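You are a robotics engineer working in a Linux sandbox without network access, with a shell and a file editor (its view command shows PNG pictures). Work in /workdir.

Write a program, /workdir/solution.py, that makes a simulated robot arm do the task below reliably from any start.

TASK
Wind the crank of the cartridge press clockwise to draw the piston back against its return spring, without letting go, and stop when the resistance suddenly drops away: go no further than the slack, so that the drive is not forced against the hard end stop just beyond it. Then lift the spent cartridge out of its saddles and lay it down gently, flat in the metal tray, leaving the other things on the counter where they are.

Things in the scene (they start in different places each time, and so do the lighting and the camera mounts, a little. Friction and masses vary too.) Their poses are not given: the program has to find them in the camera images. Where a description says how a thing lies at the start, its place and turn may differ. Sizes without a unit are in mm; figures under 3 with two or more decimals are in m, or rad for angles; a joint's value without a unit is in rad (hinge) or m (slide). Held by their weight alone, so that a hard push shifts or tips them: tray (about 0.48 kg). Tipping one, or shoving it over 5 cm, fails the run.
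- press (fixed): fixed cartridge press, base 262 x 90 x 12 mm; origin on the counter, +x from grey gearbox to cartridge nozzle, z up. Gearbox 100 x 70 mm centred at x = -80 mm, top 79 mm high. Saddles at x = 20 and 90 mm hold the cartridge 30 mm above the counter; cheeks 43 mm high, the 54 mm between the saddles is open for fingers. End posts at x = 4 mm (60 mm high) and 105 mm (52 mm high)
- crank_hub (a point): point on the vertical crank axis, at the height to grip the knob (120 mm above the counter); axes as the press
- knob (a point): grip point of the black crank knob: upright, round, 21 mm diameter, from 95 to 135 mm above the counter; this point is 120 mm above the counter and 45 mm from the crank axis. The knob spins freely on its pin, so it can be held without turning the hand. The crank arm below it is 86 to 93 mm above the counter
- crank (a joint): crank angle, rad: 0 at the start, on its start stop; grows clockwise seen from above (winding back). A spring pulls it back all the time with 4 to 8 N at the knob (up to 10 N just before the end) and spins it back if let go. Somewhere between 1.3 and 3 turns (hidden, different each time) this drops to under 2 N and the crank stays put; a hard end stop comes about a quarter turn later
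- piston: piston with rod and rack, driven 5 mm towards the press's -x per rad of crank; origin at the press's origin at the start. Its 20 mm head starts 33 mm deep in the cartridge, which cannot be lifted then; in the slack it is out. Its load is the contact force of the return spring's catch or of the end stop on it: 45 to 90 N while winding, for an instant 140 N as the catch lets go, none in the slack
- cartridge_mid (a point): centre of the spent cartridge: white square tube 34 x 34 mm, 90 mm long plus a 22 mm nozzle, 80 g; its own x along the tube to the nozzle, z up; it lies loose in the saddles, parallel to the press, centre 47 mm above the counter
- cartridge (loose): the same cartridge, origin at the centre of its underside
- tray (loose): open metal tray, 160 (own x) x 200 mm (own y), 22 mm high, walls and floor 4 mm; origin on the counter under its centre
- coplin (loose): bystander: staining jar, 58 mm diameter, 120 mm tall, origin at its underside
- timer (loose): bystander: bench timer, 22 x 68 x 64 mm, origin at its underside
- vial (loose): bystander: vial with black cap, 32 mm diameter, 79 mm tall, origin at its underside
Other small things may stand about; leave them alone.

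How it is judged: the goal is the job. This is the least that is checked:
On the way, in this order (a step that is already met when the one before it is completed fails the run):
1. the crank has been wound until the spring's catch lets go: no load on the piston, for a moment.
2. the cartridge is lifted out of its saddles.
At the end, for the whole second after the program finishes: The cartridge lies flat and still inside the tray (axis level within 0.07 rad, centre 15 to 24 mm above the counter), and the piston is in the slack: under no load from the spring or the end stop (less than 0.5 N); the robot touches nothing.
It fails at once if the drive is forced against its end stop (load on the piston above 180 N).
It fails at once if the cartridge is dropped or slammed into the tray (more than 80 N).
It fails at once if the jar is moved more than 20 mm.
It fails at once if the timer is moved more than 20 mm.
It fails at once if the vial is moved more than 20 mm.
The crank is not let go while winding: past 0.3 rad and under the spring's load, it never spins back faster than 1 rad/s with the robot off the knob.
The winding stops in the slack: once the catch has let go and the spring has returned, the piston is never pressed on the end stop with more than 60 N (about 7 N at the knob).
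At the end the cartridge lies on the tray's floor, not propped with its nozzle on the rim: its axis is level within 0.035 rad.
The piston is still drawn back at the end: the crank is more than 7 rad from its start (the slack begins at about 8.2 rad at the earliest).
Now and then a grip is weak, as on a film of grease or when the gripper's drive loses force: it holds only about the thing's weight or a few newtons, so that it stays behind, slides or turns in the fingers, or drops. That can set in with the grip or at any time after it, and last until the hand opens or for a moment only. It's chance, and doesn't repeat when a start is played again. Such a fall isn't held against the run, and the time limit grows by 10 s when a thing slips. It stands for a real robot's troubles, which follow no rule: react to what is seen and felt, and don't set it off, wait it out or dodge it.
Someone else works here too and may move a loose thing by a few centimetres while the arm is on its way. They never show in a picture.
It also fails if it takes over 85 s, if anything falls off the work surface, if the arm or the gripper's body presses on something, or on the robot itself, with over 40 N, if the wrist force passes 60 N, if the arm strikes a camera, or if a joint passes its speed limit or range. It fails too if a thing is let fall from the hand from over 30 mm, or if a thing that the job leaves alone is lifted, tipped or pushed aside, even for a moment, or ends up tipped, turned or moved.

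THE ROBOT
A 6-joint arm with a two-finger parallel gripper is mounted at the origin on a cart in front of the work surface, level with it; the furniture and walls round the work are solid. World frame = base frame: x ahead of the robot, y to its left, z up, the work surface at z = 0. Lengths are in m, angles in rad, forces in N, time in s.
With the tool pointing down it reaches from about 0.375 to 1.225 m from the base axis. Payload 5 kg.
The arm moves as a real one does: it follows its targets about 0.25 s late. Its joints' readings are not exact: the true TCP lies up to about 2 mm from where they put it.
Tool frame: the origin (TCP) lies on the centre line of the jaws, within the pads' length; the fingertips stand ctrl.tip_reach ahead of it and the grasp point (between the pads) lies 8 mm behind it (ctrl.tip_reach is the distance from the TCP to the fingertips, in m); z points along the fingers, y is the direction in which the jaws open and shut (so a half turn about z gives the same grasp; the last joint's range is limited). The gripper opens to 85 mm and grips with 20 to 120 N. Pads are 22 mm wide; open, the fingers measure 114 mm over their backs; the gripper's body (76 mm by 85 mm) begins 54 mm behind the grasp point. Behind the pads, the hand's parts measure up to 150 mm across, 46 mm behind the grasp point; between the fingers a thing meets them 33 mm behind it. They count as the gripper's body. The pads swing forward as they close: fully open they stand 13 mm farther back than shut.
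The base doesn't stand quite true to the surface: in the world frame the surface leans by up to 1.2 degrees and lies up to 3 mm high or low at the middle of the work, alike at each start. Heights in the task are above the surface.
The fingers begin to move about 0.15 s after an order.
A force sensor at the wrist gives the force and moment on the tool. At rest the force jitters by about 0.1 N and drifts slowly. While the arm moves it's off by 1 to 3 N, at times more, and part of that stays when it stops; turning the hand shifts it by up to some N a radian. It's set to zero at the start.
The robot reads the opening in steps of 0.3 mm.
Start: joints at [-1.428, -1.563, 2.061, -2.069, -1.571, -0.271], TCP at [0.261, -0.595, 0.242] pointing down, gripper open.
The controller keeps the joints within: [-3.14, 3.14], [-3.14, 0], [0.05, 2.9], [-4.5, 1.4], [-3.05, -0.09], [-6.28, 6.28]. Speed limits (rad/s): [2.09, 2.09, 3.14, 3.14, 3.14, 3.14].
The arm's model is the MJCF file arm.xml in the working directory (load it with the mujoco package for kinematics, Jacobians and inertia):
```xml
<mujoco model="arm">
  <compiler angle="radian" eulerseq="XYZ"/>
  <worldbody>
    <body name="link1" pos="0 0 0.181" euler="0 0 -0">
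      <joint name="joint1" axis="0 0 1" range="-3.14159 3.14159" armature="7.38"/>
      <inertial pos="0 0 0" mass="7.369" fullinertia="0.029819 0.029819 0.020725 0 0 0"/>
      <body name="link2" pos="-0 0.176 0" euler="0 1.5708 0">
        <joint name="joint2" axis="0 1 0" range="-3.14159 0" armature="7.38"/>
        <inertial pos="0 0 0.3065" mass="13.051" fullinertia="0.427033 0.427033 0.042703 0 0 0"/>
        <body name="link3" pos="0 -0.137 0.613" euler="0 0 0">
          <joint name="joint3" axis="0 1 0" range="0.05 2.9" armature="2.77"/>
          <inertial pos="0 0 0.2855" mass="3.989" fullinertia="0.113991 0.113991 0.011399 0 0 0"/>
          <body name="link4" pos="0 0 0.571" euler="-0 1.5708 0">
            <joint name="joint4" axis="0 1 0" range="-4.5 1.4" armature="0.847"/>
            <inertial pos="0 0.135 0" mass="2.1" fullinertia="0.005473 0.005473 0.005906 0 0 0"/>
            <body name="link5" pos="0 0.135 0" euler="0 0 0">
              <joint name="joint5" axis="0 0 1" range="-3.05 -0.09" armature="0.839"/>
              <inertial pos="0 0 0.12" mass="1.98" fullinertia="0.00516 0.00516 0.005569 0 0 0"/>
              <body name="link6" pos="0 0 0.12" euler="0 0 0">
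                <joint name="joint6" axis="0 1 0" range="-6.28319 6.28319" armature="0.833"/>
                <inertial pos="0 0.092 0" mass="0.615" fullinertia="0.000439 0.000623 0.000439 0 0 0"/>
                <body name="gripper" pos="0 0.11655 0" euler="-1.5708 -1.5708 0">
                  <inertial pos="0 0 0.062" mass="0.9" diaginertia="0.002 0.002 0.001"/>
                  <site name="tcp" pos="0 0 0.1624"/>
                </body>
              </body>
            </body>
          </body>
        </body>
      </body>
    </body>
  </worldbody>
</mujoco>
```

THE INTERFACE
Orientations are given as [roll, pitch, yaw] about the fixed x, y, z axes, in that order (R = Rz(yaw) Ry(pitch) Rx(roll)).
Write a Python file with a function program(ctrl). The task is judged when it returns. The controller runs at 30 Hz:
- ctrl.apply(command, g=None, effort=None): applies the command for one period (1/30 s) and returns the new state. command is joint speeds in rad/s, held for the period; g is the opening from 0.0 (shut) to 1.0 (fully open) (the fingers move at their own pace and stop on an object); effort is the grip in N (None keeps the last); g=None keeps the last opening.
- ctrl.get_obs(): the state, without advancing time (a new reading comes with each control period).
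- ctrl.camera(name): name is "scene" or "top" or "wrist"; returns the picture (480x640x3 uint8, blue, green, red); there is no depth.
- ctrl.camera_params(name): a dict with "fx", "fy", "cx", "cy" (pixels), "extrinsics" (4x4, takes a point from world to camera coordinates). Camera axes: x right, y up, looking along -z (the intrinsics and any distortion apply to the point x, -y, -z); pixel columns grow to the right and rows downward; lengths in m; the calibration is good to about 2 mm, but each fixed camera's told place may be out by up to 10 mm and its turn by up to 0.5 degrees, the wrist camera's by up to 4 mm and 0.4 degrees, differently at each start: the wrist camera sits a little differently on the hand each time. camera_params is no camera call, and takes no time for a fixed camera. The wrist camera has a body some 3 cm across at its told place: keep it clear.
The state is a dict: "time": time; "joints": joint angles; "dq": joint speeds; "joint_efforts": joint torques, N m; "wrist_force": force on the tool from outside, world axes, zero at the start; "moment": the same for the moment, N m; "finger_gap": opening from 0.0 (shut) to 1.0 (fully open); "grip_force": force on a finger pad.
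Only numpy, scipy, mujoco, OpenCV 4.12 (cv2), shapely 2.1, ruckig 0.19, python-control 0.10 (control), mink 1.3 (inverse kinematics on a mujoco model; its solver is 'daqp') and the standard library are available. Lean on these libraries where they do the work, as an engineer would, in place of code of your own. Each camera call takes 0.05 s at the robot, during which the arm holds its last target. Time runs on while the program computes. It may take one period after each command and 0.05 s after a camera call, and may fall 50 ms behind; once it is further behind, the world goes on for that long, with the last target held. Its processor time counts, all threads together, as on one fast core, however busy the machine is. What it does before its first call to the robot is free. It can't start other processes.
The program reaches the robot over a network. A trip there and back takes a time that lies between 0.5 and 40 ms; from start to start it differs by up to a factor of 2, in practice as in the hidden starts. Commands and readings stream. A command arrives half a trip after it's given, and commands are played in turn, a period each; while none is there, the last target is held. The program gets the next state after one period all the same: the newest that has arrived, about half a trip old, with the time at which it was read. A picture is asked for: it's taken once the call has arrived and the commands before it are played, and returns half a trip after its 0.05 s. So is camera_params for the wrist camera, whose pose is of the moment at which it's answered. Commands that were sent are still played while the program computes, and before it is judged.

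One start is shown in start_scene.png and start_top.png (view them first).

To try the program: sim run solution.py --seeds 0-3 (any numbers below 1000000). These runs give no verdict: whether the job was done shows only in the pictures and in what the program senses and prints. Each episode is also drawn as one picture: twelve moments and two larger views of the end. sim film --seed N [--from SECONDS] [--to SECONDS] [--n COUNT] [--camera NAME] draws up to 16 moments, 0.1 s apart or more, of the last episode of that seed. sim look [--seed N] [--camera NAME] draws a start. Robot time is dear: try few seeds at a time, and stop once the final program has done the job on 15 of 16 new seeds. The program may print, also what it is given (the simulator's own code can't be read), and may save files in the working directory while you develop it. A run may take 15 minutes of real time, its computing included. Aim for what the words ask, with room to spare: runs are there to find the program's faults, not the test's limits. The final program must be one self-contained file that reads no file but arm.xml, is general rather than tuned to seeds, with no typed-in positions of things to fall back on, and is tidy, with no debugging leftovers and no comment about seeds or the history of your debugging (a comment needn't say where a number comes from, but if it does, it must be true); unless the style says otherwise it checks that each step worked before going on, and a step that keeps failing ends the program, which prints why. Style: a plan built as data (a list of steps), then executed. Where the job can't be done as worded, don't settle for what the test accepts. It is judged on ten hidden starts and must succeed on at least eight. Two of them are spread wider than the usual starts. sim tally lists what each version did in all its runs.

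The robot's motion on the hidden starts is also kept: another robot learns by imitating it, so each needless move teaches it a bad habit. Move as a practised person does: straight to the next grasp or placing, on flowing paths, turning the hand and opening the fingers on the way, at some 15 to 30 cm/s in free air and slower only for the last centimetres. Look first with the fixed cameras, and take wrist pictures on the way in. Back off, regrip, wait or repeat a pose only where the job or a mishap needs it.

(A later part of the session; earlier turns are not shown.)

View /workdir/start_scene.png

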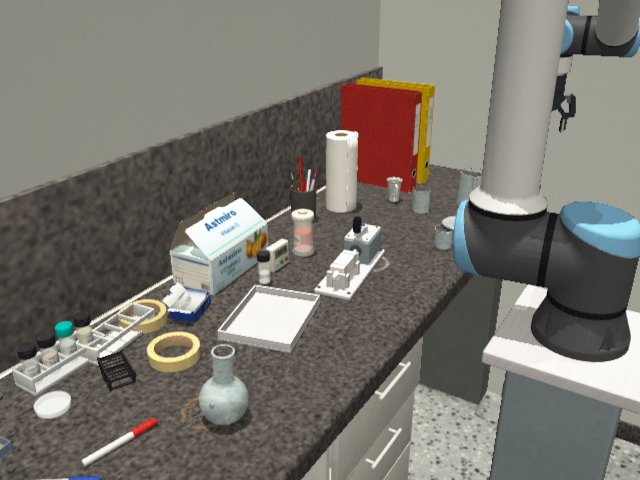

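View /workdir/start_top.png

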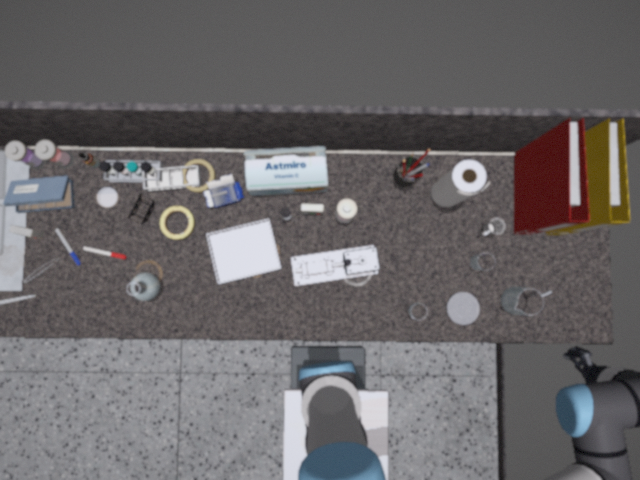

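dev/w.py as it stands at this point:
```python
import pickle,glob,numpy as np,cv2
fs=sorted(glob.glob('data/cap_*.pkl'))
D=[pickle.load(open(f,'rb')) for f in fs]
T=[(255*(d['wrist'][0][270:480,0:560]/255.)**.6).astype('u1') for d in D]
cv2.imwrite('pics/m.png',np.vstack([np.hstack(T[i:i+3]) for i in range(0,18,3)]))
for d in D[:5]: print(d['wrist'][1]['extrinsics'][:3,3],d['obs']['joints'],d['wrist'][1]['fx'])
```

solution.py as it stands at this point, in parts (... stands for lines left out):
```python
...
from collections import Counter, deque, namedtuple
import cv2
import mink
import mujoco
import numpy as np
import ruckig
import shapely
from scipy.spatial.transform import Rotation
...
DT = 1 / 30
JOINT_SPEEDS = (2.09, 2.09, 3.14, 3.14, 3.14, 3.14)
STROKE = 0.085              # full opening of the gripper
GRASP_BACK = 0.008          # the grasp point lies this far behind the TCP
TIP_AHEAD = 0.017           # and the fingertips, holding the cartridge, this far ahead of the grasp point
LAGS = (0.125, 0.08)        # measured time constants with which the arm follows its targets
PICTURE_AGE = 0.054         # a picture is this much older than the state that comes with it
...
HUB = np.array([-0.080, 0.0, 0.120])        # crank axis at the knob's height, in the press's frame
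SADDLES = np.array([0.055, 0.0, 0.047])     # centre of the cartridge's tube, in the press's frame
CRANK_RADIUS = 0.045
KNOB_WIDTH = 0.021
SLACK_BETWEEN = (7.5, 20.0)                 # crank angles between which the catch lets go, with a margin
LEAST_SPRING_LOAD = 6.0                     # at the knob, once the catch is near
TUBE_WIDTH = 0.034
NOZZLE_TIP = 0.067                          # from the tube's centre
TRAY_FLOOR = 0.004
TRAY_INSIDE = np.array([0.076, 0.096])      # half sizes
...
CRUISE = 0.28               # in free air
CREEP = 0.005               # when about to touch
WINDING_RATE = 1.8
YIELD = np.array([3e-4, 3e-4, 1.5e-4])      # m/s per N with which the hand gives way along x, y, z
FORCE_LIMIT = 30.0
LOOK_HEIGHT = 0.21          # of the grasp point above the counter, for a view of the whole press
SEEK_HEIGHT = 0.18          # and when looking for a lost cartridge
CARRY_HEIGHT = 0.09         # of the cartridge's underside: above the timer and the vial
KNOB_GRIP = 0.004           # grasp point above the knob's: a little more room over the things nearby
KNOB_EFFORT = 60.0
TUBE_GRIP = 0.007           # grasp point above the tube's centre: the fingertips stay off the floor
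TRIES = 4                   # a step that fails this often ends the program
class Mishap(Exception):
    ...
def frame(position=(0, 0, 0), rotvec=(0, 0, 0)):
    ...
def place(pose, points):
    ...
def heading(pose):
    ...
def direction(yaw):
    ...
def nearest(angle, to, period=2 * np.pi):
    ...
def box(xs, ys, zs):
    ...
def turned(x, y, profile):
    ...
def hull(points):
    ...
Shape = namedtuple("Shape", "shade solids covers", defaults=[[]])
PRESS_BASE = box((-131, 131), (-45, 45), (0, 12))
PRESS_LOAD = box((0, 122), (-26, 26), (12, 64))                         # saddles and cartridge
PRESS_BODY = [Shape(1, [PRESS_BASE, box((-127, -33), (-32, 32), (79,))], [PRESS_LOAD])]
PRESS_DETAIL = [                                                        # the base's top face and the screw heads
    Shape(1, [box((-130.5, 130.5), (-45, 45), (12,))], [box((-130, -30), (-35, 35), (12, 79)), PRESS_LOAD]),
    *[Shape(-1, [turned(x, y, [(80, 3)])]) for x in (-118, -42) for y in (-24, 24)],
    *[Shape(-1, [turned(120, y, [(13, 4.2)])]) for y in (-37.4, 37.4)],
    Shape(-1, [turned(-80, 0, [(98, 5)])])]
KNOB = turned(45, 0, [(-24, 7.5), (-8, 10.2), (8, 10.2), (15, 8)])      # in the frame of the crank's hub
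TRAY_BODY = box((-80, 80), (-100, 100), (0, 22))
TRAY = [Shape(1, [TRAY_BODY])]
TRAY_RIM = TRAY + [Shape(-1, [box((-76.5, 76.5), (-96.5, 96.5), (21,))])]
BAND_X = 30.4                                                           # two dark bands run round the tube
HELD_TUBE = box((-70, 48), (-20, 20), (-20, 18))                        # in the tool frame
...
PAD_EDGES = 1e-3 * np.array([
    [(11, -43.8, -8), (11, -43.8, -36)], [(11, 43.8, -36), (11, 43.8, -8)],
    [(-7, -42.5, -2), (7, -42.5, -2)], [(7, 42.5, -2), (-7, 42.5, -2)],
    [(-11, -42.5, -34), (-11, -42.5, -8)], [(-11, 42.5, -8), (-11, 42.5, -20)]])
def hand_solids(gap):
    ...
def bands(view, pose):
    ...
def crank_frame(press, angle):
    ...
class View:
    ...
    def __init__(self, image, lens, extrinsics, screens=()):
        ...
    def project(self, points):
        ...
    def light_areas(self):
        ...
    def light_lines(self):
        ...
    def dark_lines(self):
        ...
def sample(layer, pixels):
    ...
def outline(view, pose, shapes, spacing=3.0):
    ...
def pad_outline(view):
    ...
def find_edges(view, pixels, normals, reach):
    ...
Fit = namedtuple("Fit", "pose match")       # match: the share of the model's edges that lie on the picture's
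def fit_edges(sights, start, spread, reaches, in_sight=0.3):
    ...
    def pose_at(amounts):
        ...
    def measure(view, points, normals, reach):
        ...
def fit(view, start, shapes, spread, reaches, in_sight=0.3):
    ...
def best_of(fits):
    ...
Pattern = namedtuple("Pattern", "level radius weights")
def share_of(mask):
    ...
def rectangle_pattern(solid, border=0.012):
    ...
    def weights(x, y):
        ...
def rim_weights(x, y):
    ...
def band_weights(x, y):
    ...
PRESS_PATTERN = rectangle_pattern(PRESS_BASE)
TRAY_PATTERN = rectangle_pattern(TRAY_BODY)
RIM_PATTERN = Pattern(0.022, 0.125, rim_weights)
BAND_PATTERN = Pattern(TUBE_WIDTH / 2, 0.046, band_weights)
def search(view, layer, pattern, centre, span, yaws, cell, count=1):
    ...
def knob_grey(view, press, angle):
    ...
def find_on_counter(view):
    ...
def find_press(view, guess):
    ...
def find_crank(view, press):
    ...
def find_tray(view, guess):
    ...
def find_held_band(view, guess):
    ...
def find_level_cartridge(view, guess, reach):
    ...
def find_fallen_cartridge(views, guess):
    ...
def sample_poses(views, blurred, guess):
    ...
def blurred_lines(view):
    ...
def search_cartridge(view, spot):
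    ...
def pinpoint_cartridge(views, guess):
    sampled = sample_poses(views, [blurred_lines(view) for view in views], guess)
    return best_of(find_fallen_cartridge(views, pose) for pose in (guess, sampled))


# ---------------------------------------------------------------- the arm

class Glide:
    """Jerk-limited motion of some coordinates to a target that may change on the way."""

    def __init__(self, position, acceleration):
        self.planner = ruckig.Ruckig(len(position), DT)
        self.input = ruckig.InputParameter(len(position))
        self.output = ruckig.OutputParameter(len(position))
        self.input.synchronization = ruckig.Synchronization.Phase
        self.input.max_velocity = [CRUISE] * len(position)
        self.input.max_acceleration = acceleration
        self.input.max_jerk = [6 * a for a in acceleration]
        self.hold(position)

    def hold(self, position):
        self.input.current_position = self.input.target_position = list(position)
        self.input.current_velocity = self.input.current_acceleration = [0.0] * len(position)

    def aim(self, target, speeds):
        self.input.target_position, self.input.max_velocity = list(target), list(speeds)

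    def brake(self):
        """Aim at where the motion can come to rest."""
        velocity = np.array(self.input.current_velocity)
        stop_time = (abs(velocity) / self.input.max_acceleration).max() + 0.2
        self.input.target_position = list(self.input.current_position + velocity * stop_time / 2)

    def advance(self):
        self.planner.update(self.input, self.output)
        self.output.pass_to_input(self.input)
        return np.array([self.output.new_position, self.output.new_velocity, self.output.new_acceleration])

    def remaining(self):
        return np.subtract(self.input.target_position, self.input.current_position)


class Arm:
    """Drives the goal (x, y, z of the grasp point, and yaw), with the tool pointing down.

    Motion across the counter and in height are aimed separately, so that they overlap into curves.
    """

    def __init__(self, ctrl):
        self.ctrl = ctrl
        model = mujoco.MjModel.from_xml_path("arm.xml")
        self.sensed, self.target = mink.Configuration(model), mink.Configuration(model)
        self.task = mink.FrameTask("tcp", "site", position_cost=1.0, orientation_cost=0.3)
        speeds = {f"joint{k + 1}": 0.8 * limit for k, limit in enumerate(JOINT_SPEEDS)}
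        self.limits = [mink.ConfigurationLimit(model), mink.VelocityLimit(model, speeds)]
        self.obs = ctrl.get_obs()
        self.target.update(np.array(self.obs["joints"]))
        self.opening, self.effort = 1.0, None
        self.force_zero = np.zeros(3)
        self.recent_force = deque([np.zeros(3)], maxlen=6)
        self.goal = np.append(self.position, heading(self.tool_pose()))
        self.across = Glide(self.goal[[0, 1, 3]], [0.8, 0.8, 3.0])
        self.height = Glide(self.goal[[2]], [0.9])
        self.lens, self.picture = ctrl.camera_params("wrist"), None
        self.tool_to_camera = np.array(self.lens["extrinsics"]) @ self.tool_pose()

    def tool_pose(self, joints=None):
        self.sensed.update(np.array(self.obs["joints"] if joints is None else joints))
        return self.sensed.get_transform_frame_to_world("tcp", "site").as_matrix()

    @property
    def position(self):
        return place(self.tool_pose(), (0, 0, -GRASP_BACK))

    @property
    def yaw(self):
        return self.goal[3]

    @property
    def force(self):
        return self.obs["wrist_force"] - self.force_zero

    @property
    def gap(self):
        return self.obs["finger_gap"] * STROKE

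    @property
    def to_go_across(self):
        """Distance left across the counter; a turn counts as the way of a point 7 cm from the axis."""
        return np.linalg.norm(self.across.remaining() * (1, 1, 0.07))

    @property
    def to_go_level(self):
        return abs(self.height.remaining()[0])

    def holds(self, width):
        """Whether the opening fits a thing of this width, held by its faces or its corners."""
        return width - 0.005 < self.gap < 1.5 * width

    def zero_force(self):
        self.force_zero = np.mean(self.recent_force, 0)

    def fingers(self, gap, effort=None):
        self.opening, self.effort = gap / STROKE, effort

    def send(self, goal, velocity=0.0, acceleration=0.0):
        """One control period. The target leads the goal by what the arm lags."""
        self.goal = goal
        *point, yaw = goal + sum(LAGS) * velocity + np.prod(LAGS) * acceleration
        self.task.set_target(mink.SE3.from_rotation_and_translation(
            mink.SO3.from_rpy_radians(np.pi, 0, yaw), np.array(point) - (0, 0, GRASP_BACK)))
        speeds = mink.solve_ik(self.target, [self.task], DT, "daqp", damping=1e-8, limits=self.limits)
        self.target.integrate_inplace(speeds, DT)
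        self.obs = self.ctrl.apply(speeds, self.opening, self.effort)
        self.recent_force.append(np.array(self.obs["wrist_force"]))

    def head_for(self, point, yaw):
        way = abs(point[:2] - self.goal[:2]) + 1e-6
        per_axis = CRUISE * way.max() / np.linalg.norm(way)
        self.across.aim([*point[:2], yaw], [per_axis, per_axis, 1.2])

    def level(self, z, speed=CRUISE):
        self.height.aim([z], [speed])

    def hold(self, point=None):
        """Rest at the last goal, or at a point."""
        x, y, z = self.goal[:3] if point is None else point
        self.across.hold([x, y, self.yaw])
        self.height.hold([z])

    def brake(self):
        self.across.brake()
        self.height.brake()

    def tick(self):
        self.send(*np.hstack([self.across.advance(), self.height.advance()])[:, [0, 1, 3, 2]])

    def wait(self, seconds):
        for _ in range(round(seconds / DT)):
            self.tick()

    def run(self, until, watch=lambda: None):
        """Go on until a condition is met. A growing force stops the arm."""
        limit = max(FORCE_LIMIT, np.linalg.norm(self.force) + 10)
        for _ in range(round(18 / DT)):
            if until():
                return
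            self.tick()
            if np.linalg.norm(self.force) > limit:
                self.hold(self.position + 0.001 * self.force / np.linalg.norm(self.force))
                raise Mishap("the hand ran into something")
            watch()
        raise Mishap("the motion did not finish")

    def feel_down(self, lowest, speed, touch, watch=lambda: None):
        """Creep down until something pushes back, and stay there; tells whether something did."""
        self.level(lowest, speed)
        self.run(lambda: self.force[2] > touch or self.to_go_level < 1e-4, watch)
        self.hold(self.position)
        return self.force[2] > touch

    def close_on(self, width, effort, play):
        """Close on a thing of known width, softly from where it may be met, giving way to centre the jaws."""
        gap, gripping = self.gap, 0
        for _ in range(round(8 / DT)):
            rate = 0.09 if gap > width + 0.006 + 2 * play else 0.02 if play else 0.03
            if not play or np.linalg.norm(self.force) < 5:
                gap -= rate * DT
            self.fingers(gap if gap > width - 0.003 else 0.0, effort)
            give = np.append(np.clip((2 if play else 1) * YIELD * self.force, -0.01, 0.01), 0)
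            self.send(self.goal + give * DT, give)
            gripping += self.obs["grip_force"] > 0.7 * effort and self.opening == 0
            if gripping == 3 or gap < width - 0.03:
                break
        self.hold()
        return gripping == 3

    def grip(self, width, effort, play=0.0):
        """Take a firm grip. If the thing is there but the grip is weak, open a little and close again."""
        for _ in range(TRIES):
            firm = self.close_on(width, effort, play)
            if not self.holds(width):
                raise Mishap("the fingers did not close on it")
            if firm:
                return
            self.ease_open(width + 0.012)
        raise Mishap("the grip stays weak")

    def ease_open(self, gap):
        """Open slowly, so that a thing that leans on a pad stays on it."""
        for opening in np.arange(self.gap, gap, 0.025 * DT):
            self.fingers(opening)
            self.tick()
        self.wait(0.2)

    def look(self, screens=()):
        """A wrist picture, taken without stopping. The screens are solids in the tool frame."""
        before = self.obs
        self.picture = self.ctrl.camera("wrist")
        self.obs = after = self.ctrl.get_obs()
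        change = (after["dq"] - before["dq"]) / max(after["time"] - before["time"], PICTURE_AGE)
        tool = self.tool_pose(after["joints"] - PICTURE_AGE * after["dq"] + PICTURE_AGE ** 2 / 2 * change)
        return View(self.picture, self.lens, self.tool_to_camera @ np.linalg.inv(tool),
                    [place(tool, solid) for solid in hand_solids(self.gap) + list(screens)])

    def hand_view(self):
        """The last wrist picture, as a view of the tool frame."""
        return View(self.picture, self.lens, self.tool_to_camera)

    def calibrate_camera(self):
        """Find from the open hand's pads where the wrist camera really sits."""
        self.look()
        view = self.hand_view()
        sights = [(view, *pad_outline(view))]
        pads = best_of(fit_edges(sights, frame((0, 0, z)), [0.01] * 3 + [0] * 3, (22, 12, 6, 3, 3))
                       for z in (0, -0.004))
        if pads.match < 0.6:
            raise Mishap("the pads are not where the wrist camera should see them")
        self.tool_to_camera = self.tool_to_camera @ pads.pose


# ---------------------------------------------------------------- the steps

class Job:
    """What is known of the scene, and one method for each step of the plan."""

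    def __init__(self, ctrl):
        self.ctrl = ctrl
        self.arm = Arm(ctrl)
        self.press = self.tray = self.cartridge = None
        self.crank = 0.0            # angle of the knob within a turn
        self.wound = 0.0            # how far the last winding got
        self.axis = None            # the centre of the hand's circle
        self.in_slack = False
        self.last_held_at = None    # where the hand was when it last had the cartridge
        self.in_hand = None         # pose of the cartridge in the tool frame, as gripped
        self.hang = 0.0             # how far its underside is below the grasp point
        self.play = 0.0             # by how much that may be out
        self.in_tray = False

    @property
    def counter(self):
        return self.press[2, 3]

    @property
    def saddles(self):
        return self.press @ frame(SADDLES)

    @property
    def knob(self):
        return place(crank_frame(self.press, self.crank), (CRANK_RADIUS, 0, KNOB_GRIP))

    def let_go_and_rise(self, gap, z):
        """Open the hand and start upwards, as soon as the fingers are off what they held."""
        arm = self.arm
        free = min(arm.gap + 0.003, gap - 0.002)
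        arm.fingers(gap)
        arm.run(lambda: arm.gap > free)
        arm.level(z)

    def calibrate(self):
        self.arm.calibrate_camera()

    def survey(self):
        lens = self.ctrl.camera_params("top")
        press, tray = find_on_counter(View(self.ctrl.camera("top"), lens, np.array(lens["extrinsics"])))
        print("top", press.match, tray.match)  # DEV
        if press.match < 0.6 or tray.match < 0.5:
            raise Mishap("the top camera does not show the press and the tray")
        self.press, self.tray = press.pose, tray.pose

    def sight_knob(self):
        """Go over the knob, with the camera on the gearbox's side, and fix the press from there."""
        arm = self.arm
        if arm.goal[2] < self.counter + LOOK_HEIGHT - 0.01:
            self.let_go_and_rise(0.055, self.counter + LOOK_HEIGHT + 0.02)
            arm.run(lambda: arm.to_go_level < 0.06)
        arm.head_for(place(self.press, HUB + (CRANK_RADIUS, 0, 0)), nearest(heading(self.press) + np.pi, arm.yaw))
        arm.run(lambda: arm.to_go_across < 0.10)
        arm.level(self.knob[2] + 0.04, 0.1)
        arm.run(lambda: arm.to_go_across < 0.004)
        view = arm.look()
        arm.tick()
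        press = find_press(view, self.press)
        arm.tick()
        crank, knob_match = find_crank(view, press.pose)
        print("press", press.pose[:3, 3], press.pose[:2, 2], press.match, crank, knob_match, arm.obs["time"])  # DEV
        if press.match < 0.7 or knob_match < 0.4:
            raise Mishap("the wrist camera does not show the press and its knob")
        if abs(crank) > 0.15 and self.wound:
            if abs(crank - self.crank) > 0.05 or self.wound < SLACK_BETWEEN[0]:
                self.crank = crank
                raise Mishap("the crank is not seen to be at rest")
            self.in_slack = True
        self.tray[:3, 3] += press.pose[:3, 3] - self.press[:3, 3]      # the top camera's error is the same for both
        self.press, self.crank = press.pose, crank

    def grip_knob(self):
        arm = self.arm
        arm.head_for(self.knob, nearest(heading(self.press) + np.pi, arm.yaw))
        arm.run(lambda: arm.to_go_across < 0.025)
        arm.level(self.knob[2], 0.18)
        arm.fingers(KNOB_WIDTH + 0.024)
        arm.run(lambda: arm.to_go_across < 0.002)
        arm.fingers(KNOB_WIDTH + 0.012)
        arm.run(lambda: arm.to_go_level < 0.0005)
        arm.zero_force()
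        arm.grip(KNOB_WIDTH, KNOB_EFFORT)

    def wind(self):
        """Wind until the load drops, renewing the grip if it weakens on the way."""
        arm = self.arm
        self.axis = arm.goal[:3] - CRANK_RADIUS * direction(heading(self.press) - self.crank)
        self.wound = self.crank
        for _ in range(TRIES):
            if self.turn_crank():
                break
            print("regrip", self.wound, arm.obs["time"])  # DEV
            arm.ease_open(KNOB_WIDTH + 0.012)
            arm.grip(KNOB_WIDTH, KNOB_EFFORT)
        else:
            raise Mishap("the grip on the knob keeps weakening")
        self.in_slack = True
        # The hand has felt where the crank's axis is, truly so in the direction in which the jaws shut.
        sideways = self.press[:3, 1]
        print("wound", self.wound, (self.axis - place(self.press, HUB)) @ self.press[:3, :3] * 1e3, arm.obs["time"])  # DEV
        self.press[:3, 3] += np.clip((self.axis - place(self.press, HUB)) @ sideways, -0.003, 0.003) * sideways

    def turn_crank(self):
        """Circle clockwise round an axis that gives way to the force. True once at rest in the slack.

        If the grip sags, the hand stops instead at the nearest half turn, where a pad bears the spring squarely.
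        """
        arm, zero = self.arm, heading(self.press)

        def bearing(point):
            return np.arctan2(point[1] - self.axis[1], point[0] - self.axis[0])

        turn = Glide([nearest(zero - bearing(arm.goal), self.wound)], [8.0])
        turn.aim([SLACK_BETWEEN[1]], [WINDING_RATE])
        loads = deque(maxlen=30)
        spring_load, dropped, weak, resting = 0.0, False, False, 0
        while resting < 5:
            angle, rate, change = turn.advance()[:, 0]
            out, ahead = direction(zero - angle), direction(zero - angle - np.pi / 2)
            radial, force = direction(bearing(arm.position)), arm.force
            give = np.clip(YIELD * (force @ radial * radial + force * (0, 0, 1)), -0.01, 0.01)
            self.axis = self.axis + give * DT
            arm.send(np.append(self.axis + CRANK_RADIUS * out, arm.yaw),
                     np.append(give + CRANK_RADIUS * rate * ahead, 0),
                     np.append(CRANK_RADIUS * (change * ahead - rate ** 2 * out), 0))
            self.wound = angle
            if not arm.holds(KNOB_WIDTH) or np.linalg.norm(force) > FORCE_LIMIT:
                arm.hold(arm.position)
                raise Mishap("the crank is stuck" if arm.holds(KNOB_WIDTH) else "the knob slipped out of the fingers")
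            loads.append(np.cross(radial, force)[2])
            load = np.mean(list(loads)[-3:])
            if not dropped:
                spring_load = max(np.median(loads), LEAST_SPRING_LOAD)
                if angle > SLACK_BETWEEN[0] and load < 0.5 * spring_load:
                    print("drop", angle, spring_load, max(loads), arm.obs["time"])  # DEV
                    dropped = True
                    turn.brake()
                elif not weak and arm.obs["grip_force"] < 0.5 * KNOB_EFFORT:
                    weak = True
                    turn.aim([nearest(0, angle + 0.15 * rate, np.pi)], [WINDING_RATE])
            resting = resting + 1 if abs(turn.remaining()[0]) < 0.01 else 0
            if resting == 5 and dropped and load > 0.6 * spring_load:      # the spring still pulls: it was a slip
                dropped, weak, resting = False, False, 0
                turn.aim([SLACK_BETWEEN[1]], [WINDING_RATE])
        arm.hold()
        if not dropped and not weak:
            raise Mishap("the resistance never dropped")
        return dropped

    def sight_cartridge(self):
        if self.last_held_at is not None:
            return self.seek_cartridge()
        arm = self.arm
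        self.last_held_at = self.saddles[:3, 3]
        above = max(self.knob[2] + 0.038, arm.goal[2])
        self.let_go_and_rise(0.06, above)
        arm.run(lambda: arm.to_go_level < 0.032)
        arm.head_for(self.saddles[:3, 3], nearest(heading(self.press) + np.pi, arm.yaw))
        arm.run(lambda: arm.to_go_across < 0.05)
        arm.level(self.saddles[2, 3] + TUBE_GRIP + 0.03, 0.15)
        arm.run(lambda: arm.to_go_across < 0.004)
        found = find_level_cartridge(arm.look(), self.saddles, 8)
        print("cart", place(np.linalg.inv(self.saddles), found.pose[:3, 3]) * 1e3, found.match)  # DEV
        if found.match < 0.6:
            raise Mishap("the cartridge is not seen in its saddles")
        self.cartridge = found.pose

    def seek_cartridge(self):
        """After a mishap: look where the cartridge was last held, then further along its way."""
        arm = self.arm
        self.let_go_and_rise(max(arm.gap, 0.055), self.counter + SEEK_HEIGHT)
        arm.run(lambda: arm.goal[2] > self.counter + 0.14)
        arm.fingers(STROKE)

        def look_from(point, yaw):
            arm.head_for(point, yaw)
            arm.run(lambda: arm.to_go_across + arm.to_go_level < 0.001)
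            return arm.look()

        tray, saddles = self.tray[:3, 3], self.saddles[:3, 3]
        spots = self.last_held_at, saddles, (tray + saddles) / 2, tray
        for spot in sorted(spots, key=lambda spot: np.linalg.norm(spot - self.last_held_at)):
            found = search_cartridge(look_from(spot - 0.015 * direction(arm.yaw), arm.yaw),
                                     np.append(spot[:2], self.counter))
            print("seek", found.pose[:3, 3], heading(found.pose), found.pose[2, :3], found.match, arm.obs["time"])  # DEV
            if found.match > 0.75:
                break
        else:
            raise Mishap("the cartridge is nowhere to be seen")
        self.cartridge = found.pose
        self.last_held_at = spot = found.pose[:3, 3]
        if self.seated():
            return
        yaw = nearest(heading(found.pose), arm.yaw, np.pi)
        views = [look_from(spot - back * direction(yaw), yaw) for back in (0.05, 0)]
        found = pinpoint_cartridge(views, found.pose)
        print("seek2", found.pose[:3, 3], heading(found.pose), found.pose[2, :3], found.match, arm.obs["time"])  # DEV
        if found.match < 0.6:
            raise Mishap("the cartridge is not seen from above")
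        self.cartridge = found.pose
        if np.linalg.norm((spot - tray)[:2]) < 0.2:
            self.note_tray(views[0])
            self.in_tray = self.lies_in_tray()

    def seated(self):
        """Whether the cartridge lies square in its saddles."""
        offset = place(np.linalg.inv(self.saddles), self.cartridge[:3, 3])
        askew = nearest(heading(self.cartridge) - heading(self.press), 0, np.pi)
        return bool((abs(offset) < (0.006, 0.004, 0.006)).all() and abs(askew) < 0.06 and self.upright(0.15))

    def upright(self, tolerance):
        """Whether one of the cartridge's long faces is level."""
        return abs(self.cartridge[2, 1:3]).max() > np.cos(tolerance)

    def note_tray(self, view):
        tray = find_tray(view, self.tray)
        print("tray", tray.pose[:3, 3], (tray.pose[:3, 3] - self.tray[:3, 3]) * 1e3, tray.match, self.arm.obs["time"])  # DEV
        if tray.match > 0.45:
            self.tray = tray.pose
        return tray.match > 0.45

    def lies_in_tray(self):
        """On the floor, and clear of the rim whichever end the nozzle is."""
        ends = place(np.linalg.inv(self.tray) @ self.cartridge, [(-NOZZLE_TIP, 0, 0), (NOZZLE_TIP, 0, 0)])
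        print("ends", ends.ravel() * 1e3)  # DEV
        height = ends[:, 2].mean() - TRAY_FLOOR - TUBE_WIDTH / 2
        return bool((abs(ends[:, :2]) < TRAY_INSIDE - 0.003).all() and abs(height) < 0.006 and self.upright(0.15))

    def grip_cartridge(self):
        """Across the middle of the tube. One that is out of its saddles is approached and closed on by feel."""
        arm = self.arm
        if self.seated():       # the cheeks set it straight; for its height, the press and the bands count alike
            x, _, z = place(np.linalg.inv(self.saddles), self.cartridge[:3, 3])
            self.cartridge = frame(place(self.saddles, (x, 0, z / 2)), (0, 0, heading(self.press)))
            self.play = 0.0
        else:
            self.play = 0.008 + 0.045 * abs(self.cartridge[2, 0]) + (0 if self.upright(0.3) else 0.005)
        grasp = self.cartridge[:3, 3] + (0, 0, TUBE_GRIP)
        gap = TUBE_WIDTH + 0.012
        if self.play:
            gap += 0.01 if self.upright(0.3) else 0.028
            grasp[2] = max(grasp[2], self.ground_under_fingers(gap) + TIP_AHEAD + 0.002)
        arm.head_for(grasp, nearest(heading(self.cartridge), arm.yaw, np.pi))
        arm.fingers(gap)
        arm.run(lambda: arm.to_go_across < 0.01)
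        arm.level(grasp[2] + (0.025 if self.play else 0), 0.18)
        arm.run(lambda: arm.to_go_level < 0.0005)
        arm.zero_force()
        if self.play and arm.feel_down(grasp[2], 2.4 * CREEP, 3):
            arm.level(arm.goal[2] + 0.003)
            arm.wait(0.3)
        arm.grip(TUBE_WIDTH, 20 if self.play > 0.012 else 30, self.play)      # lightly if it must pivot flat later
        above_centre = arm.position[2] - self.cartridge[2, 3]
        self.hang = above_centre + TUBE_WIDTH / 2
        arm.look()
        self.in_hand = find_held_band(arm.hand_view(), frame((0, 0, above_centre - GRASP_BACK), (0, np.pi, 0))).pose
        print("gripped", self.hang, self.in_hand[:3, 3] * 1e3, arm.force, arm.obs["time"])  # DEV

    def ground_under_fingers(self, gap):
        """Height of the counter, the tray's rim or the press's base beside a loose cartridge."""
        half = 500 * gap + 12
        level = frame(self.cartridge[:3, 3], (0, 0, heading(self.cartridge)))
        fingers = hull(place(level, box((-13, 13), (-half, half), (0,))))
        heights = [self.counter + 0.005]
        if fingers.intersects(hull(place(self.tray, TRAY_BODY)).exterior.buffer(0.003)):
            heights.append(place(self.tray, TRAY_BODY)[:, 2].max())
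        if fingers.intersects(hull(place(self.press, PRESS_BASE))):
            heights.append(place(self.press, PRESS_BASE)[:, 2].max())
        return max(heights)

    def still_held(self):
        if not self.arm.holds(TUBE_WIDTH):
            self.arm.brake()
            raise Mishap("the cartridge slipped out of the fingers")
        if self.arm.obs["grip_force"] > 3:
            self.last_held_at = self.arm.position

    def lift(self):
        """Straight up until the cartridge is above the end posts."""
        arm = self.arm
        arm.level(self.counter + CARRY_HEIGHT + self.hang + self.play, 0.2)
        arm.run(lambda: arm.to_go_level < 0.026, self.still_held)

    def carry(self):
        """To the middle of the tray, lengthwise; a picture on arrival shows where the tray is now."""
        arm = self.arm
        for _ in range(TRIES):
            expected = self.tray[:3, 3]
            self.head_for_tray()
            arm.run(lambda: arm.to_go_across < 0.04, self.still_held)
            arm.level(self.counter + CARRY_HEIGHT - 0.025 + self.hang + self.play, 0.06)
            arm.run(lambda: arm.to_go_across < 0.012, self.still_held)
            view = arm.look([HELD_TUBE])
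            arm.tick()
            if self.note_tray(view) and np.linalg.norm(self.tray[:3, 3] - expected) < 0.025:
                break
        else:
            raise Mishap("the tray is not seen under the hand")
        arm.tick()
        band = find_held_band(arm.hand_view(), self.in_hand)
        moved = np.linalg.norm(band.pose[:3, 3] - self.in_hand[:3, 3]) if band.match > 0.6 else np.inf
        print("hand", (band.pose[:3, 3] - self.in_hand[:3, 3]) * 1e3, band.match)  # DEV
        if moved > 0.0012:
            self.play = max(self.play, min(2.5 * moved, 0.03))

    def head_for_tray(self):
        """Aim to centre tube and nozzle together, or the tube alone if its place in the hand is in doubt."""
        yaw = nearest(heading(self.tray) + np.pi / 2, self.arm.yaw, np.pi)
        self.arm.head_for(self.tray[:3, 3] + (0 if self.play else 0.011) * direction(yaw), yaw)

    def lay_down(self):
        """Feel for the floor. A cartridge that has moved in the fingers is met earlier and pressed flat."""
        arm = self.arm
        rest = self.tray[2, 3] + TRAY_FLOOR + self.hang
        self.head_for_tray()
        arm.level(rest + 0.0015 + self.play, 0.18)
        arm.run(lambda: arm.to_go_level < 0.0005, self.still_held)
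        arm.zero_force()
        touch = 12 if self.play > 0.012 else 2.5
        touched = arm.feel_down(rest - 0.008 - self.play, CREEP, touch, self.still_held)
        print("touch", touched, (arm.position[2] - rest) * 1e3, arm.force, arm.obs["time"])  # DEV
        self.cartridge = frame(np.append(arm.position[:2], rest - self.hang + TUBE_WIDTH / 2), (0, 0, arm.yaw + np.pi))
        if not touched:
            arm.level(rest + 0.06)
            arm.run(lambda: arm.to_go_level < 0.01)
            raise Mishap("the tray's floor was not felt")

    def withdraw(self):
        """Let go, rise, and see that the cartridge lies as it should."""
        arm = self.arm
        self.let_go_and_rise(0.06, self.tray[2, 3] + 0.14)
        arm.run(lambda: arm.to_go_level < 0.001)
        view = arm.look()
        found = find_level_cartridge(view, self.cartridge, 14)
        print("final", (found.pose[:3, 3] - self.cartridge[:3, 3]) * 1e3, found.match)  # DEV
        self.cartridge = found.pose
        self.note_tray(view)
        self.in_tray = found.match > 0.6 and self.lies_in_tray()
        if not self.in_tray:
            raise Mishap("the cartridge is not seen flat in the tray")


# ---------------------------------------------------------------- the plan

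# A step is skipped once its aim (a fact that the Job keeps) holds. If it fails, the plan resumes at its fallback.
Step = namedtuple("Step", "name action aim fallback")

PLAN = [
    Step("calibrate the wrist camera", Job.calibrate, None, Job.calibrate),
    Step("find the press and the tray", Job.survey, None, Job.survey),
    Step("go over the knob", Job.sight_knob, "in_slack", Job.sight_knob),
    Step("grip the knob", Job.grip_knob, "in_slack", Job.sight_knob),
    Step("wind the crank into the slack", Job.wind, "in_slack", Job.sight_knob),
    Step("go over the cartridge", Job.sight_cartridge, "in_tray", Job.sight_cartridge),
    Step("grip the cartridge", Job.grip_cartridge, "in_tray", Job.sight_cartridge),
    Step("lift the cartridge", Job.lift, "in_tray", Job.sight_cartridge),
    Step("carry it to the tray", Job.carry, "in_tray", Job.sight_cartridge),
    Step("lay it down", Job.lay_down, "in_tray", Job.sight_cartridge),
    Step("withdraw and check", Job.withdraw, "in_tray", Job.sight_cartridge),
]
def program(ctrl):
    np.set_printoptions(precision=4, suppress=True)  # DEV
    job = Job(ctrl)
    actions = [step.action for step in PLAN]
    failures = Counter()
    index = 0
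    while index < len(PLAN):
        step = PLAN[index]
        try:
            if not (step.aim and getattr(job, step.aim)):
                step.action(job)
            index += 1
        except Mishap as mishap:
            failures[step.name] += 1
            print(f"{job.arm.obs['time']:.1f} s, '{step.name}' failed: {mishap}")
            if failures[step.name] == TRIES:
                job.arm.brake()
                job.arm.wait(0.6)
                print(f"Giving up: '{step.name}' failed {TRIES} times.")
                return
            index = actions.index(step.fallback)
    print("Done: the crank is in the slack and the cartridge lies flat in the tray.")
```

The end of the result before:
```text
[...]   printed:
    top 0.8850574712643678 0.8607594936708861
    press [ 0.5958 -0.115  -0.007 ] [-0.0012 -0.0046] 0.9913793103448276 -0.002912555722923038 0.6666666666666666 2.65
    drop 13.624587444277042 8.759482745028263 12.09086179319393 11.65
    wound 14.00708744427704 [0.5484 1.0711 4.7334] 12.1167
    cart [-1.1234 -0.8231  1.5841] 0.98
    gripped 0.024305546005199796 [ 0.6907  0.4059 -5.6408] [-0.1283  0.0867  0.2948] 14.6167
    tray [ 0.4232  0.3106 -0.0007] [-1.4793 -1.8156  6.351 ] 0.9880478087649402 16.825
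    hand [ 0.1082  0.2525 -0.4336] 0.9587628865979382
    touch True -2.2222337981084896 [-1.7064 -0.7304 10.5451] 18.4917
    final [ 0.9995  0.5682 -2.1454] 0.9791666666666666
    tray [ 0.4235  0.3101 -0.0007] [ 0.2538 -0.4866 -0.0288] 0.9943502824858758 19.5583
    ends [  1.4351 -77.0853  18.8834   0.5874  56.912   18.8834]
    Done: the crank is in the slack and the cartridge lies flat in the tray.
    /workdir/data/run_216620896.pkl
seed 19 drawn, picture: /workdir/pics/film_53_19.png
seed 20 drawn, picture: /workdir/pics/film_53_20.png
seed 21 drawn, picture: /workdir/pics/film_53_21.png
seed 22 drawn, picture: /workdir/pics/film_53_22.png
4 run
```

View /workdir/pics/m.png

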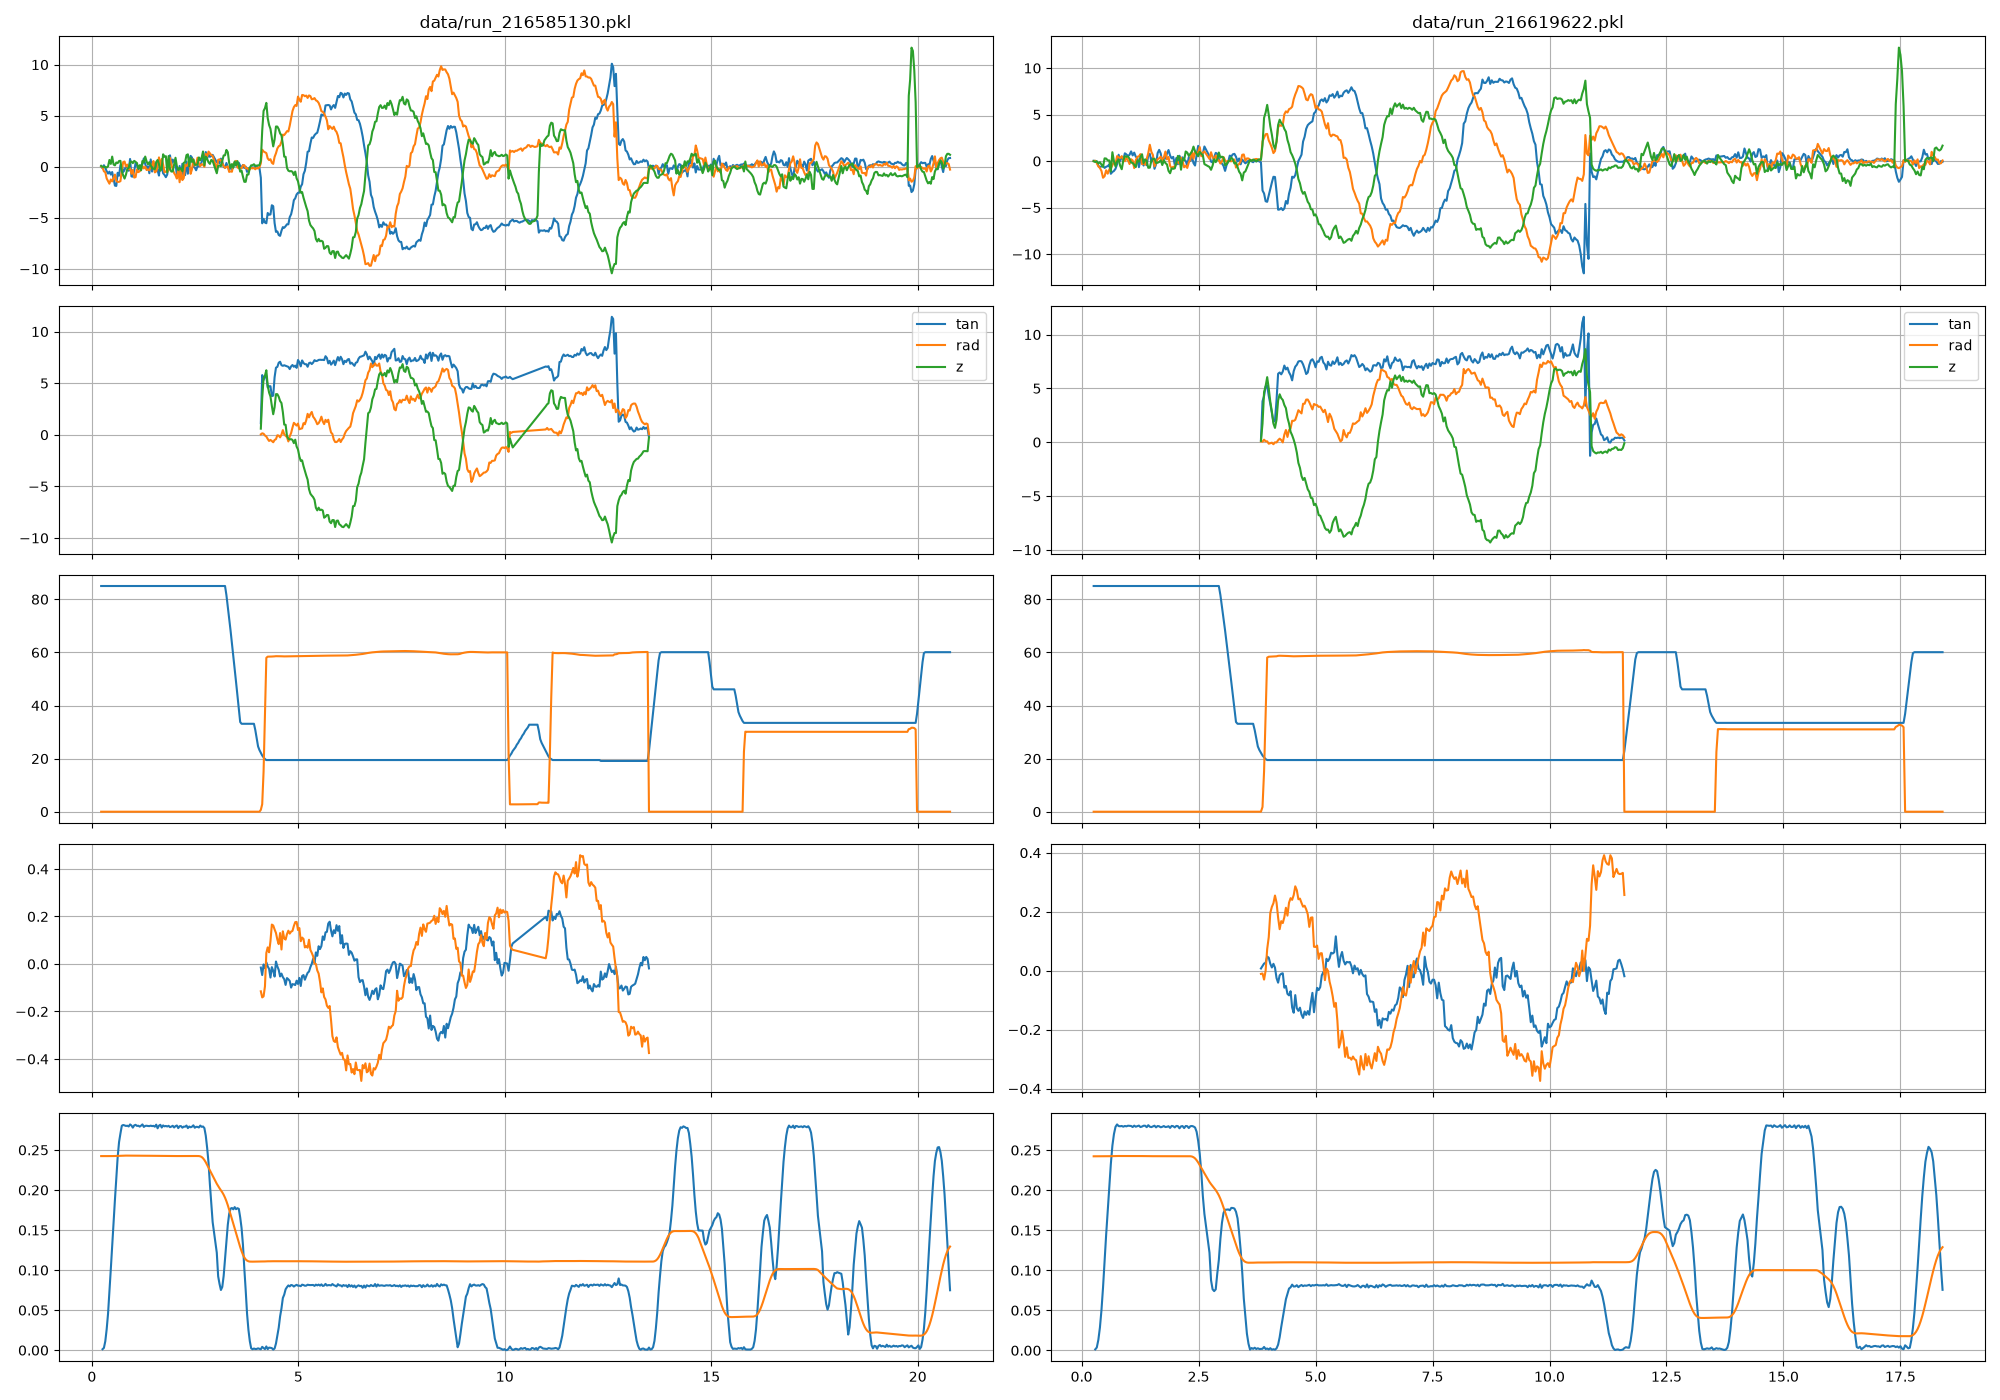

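```bash
cd /workdir; python - <<'E'
s=open('solution.py').read()
def rep(a,b):
    global s
    assert s.count(a)>=1,a
    s=s.replace(a,b)
def between(a,b,new):
    global s
    i=s.index(a);j=s.index(b,i);s=s[:i]+new+s[j:]
between("        if arm.goal[2] < self.counter + LOOK_HEIGHT","        arm.level(self.knob[2] + 0.04, 0.1)",'''        if arm.goal[2] < self.counter + LOOK_HEIGHT:
            self.let_go_and_rise(0.055, self.counter + LOOK_HEIGHT)
            arm.run(lambda: arm.goal[2] > self.knob[2] + 0.035)
        arm.head_for(place(self.press, HUB + (CRANK_RADIUS, 0, 0)), nearest(heading(self.press) + np.pi, arm.yaw))
        arm.run(lambda: arm.to_go_across < 0.10 and arm.to_go_level < 0.002)
''')
rep("moved > 0.0012","moved > 0.0025")
rep('''        if pads.match < 0.6:
            raise Mishap("the pads are not where the wrist camera should see them")
        self.tool_to_camera = self.tool_to_camera @ pads.pose
''','''        if pads.match > 0.6:
            self.tool_to_camera = self.tool_to_camera @ pads.pose
        else:
            print("The pads are not seen clearly; the wrist camera is taken to sit where it is said to.")
''')
rep('''            arm.level(rest + 0.06)
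            arm.run(lambda: arm.to_go_level < 0.01)
''','')
rep("    def let_go_and_rise",'''    @property
    def picked_up(self):
        return self.in_tray or (self.arm.opening == 0 and self.arm.holds(TUBE_WIDTH))

    def let_go_and_rise''')
rep('Job.sight_cartridge, "in_tray"','Job.sight_cartridge, "picked_up"')
rep('Job.grip_cartridge, "in_tray"','Job.grip_cartridge, "picked_up"')
rep('''    print("Done: the crank is in the slack and the cartridge lies flat in the tray.")''','''    print(f"Done: the crank is in the slack after {job.wound:.1f} rad, and the cartridge lies flat in the tray.")''')
open('solution.py','w').write(s)
E
cat > dev/t17.py <<'E'
import pickle,glob,sys;sys.path.insert(0,'.')
import solution as S,numpy as np
bo=S.best_of
def b(f):
    f=list(f);print([round(float(x.match),2) for x in f],end=' ');return bo(f)
S.best_of=b
for f in sorted(glob.glob('data/cap_*.pkl')):
    im,c=pickle.load(open(f,'rb'))['top'];v=S.View(im,c,c['extrinsics']);p,t=S.find_on_counter(v)
    print(round(S.knob_grey(v,p.pose,0)),round(S.knob_grey(v,p.pose@S.frame(rotvec=(0,0,np.pi)),0)))
E
python dev/t17.py
```

```text
[0.99, 0.68, 0.5] [0.9, 0.51, 0.46] 68 237
[1.0, 0.59, 0.47] [0.86, 0.46, 0.35] 63 239
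[0.88, 0.7, 0.46] [0.82, 0.49, 0.44] 63 245
[1.0, 0.71, 0.42] [0.95, 0.52, 0.53] 87 237
[0.89, 0.68, 0.51] [1.0, 0.49, 0.58] 69 232
[0.86, 0.63, 0.44] [1.0, 0.47, 0.4] 97 242
[0.99, 0.68, 0.4] [0.99, 0.45, 0.46] 89 217
[1.0, 0.69, 0.38] [0.88, 0.49, 0.47] 73 227
[0.99, 0.7, 0.49] [0.92, 0.51, 0.52] 86 238
[0.98, 0.78, 0.46] [0.88, 0.49, 0.54] 75 239
[0.99, 0.57, 0.51] [0.96, 0.47, 0.49] 89 246
[0.92, 0.46, 0.34] [0.74, 0.51, 0.48] 59 240
[1.0, 0.67, 0.45] [0.99, 0.51, 0.58] 90 242
[0.91, 0.47, 0.57] [0.9, 0.47, 0.41] 120 253
[0.97, 0.45, 0.57] [0.84, 0.51, 0.57] 82 253
[0.99, 0.66, 0.42] [0.97, 0.44, 0.29] 121 239
[0.92, 0.68, 0.52] [0.96, 0.45, 0.49] 80 237
[0.99, 0.71, 0.48] [1.0, 0.44, 0.41] 80 222
[0.9, 0.57, 0.66] [1.0, 0.48, 0.64] 81 247
[0.91, 0.67, 0.38] [0.99, 0.43, 0.56] 86 244
[1.0, 0.45, 0.37] [0.72, 0.44, 0.4] 58 225
[0.9, 0.66, 0.43] [0.43, 0.88, 0.32] 92 244
[0.89, 0.72, 0.46] [0.86, 0.53, 0.51] 77 237
[0.99, 0.59, 0.42] [0.82, 0.49, 0.48] 61 224
```

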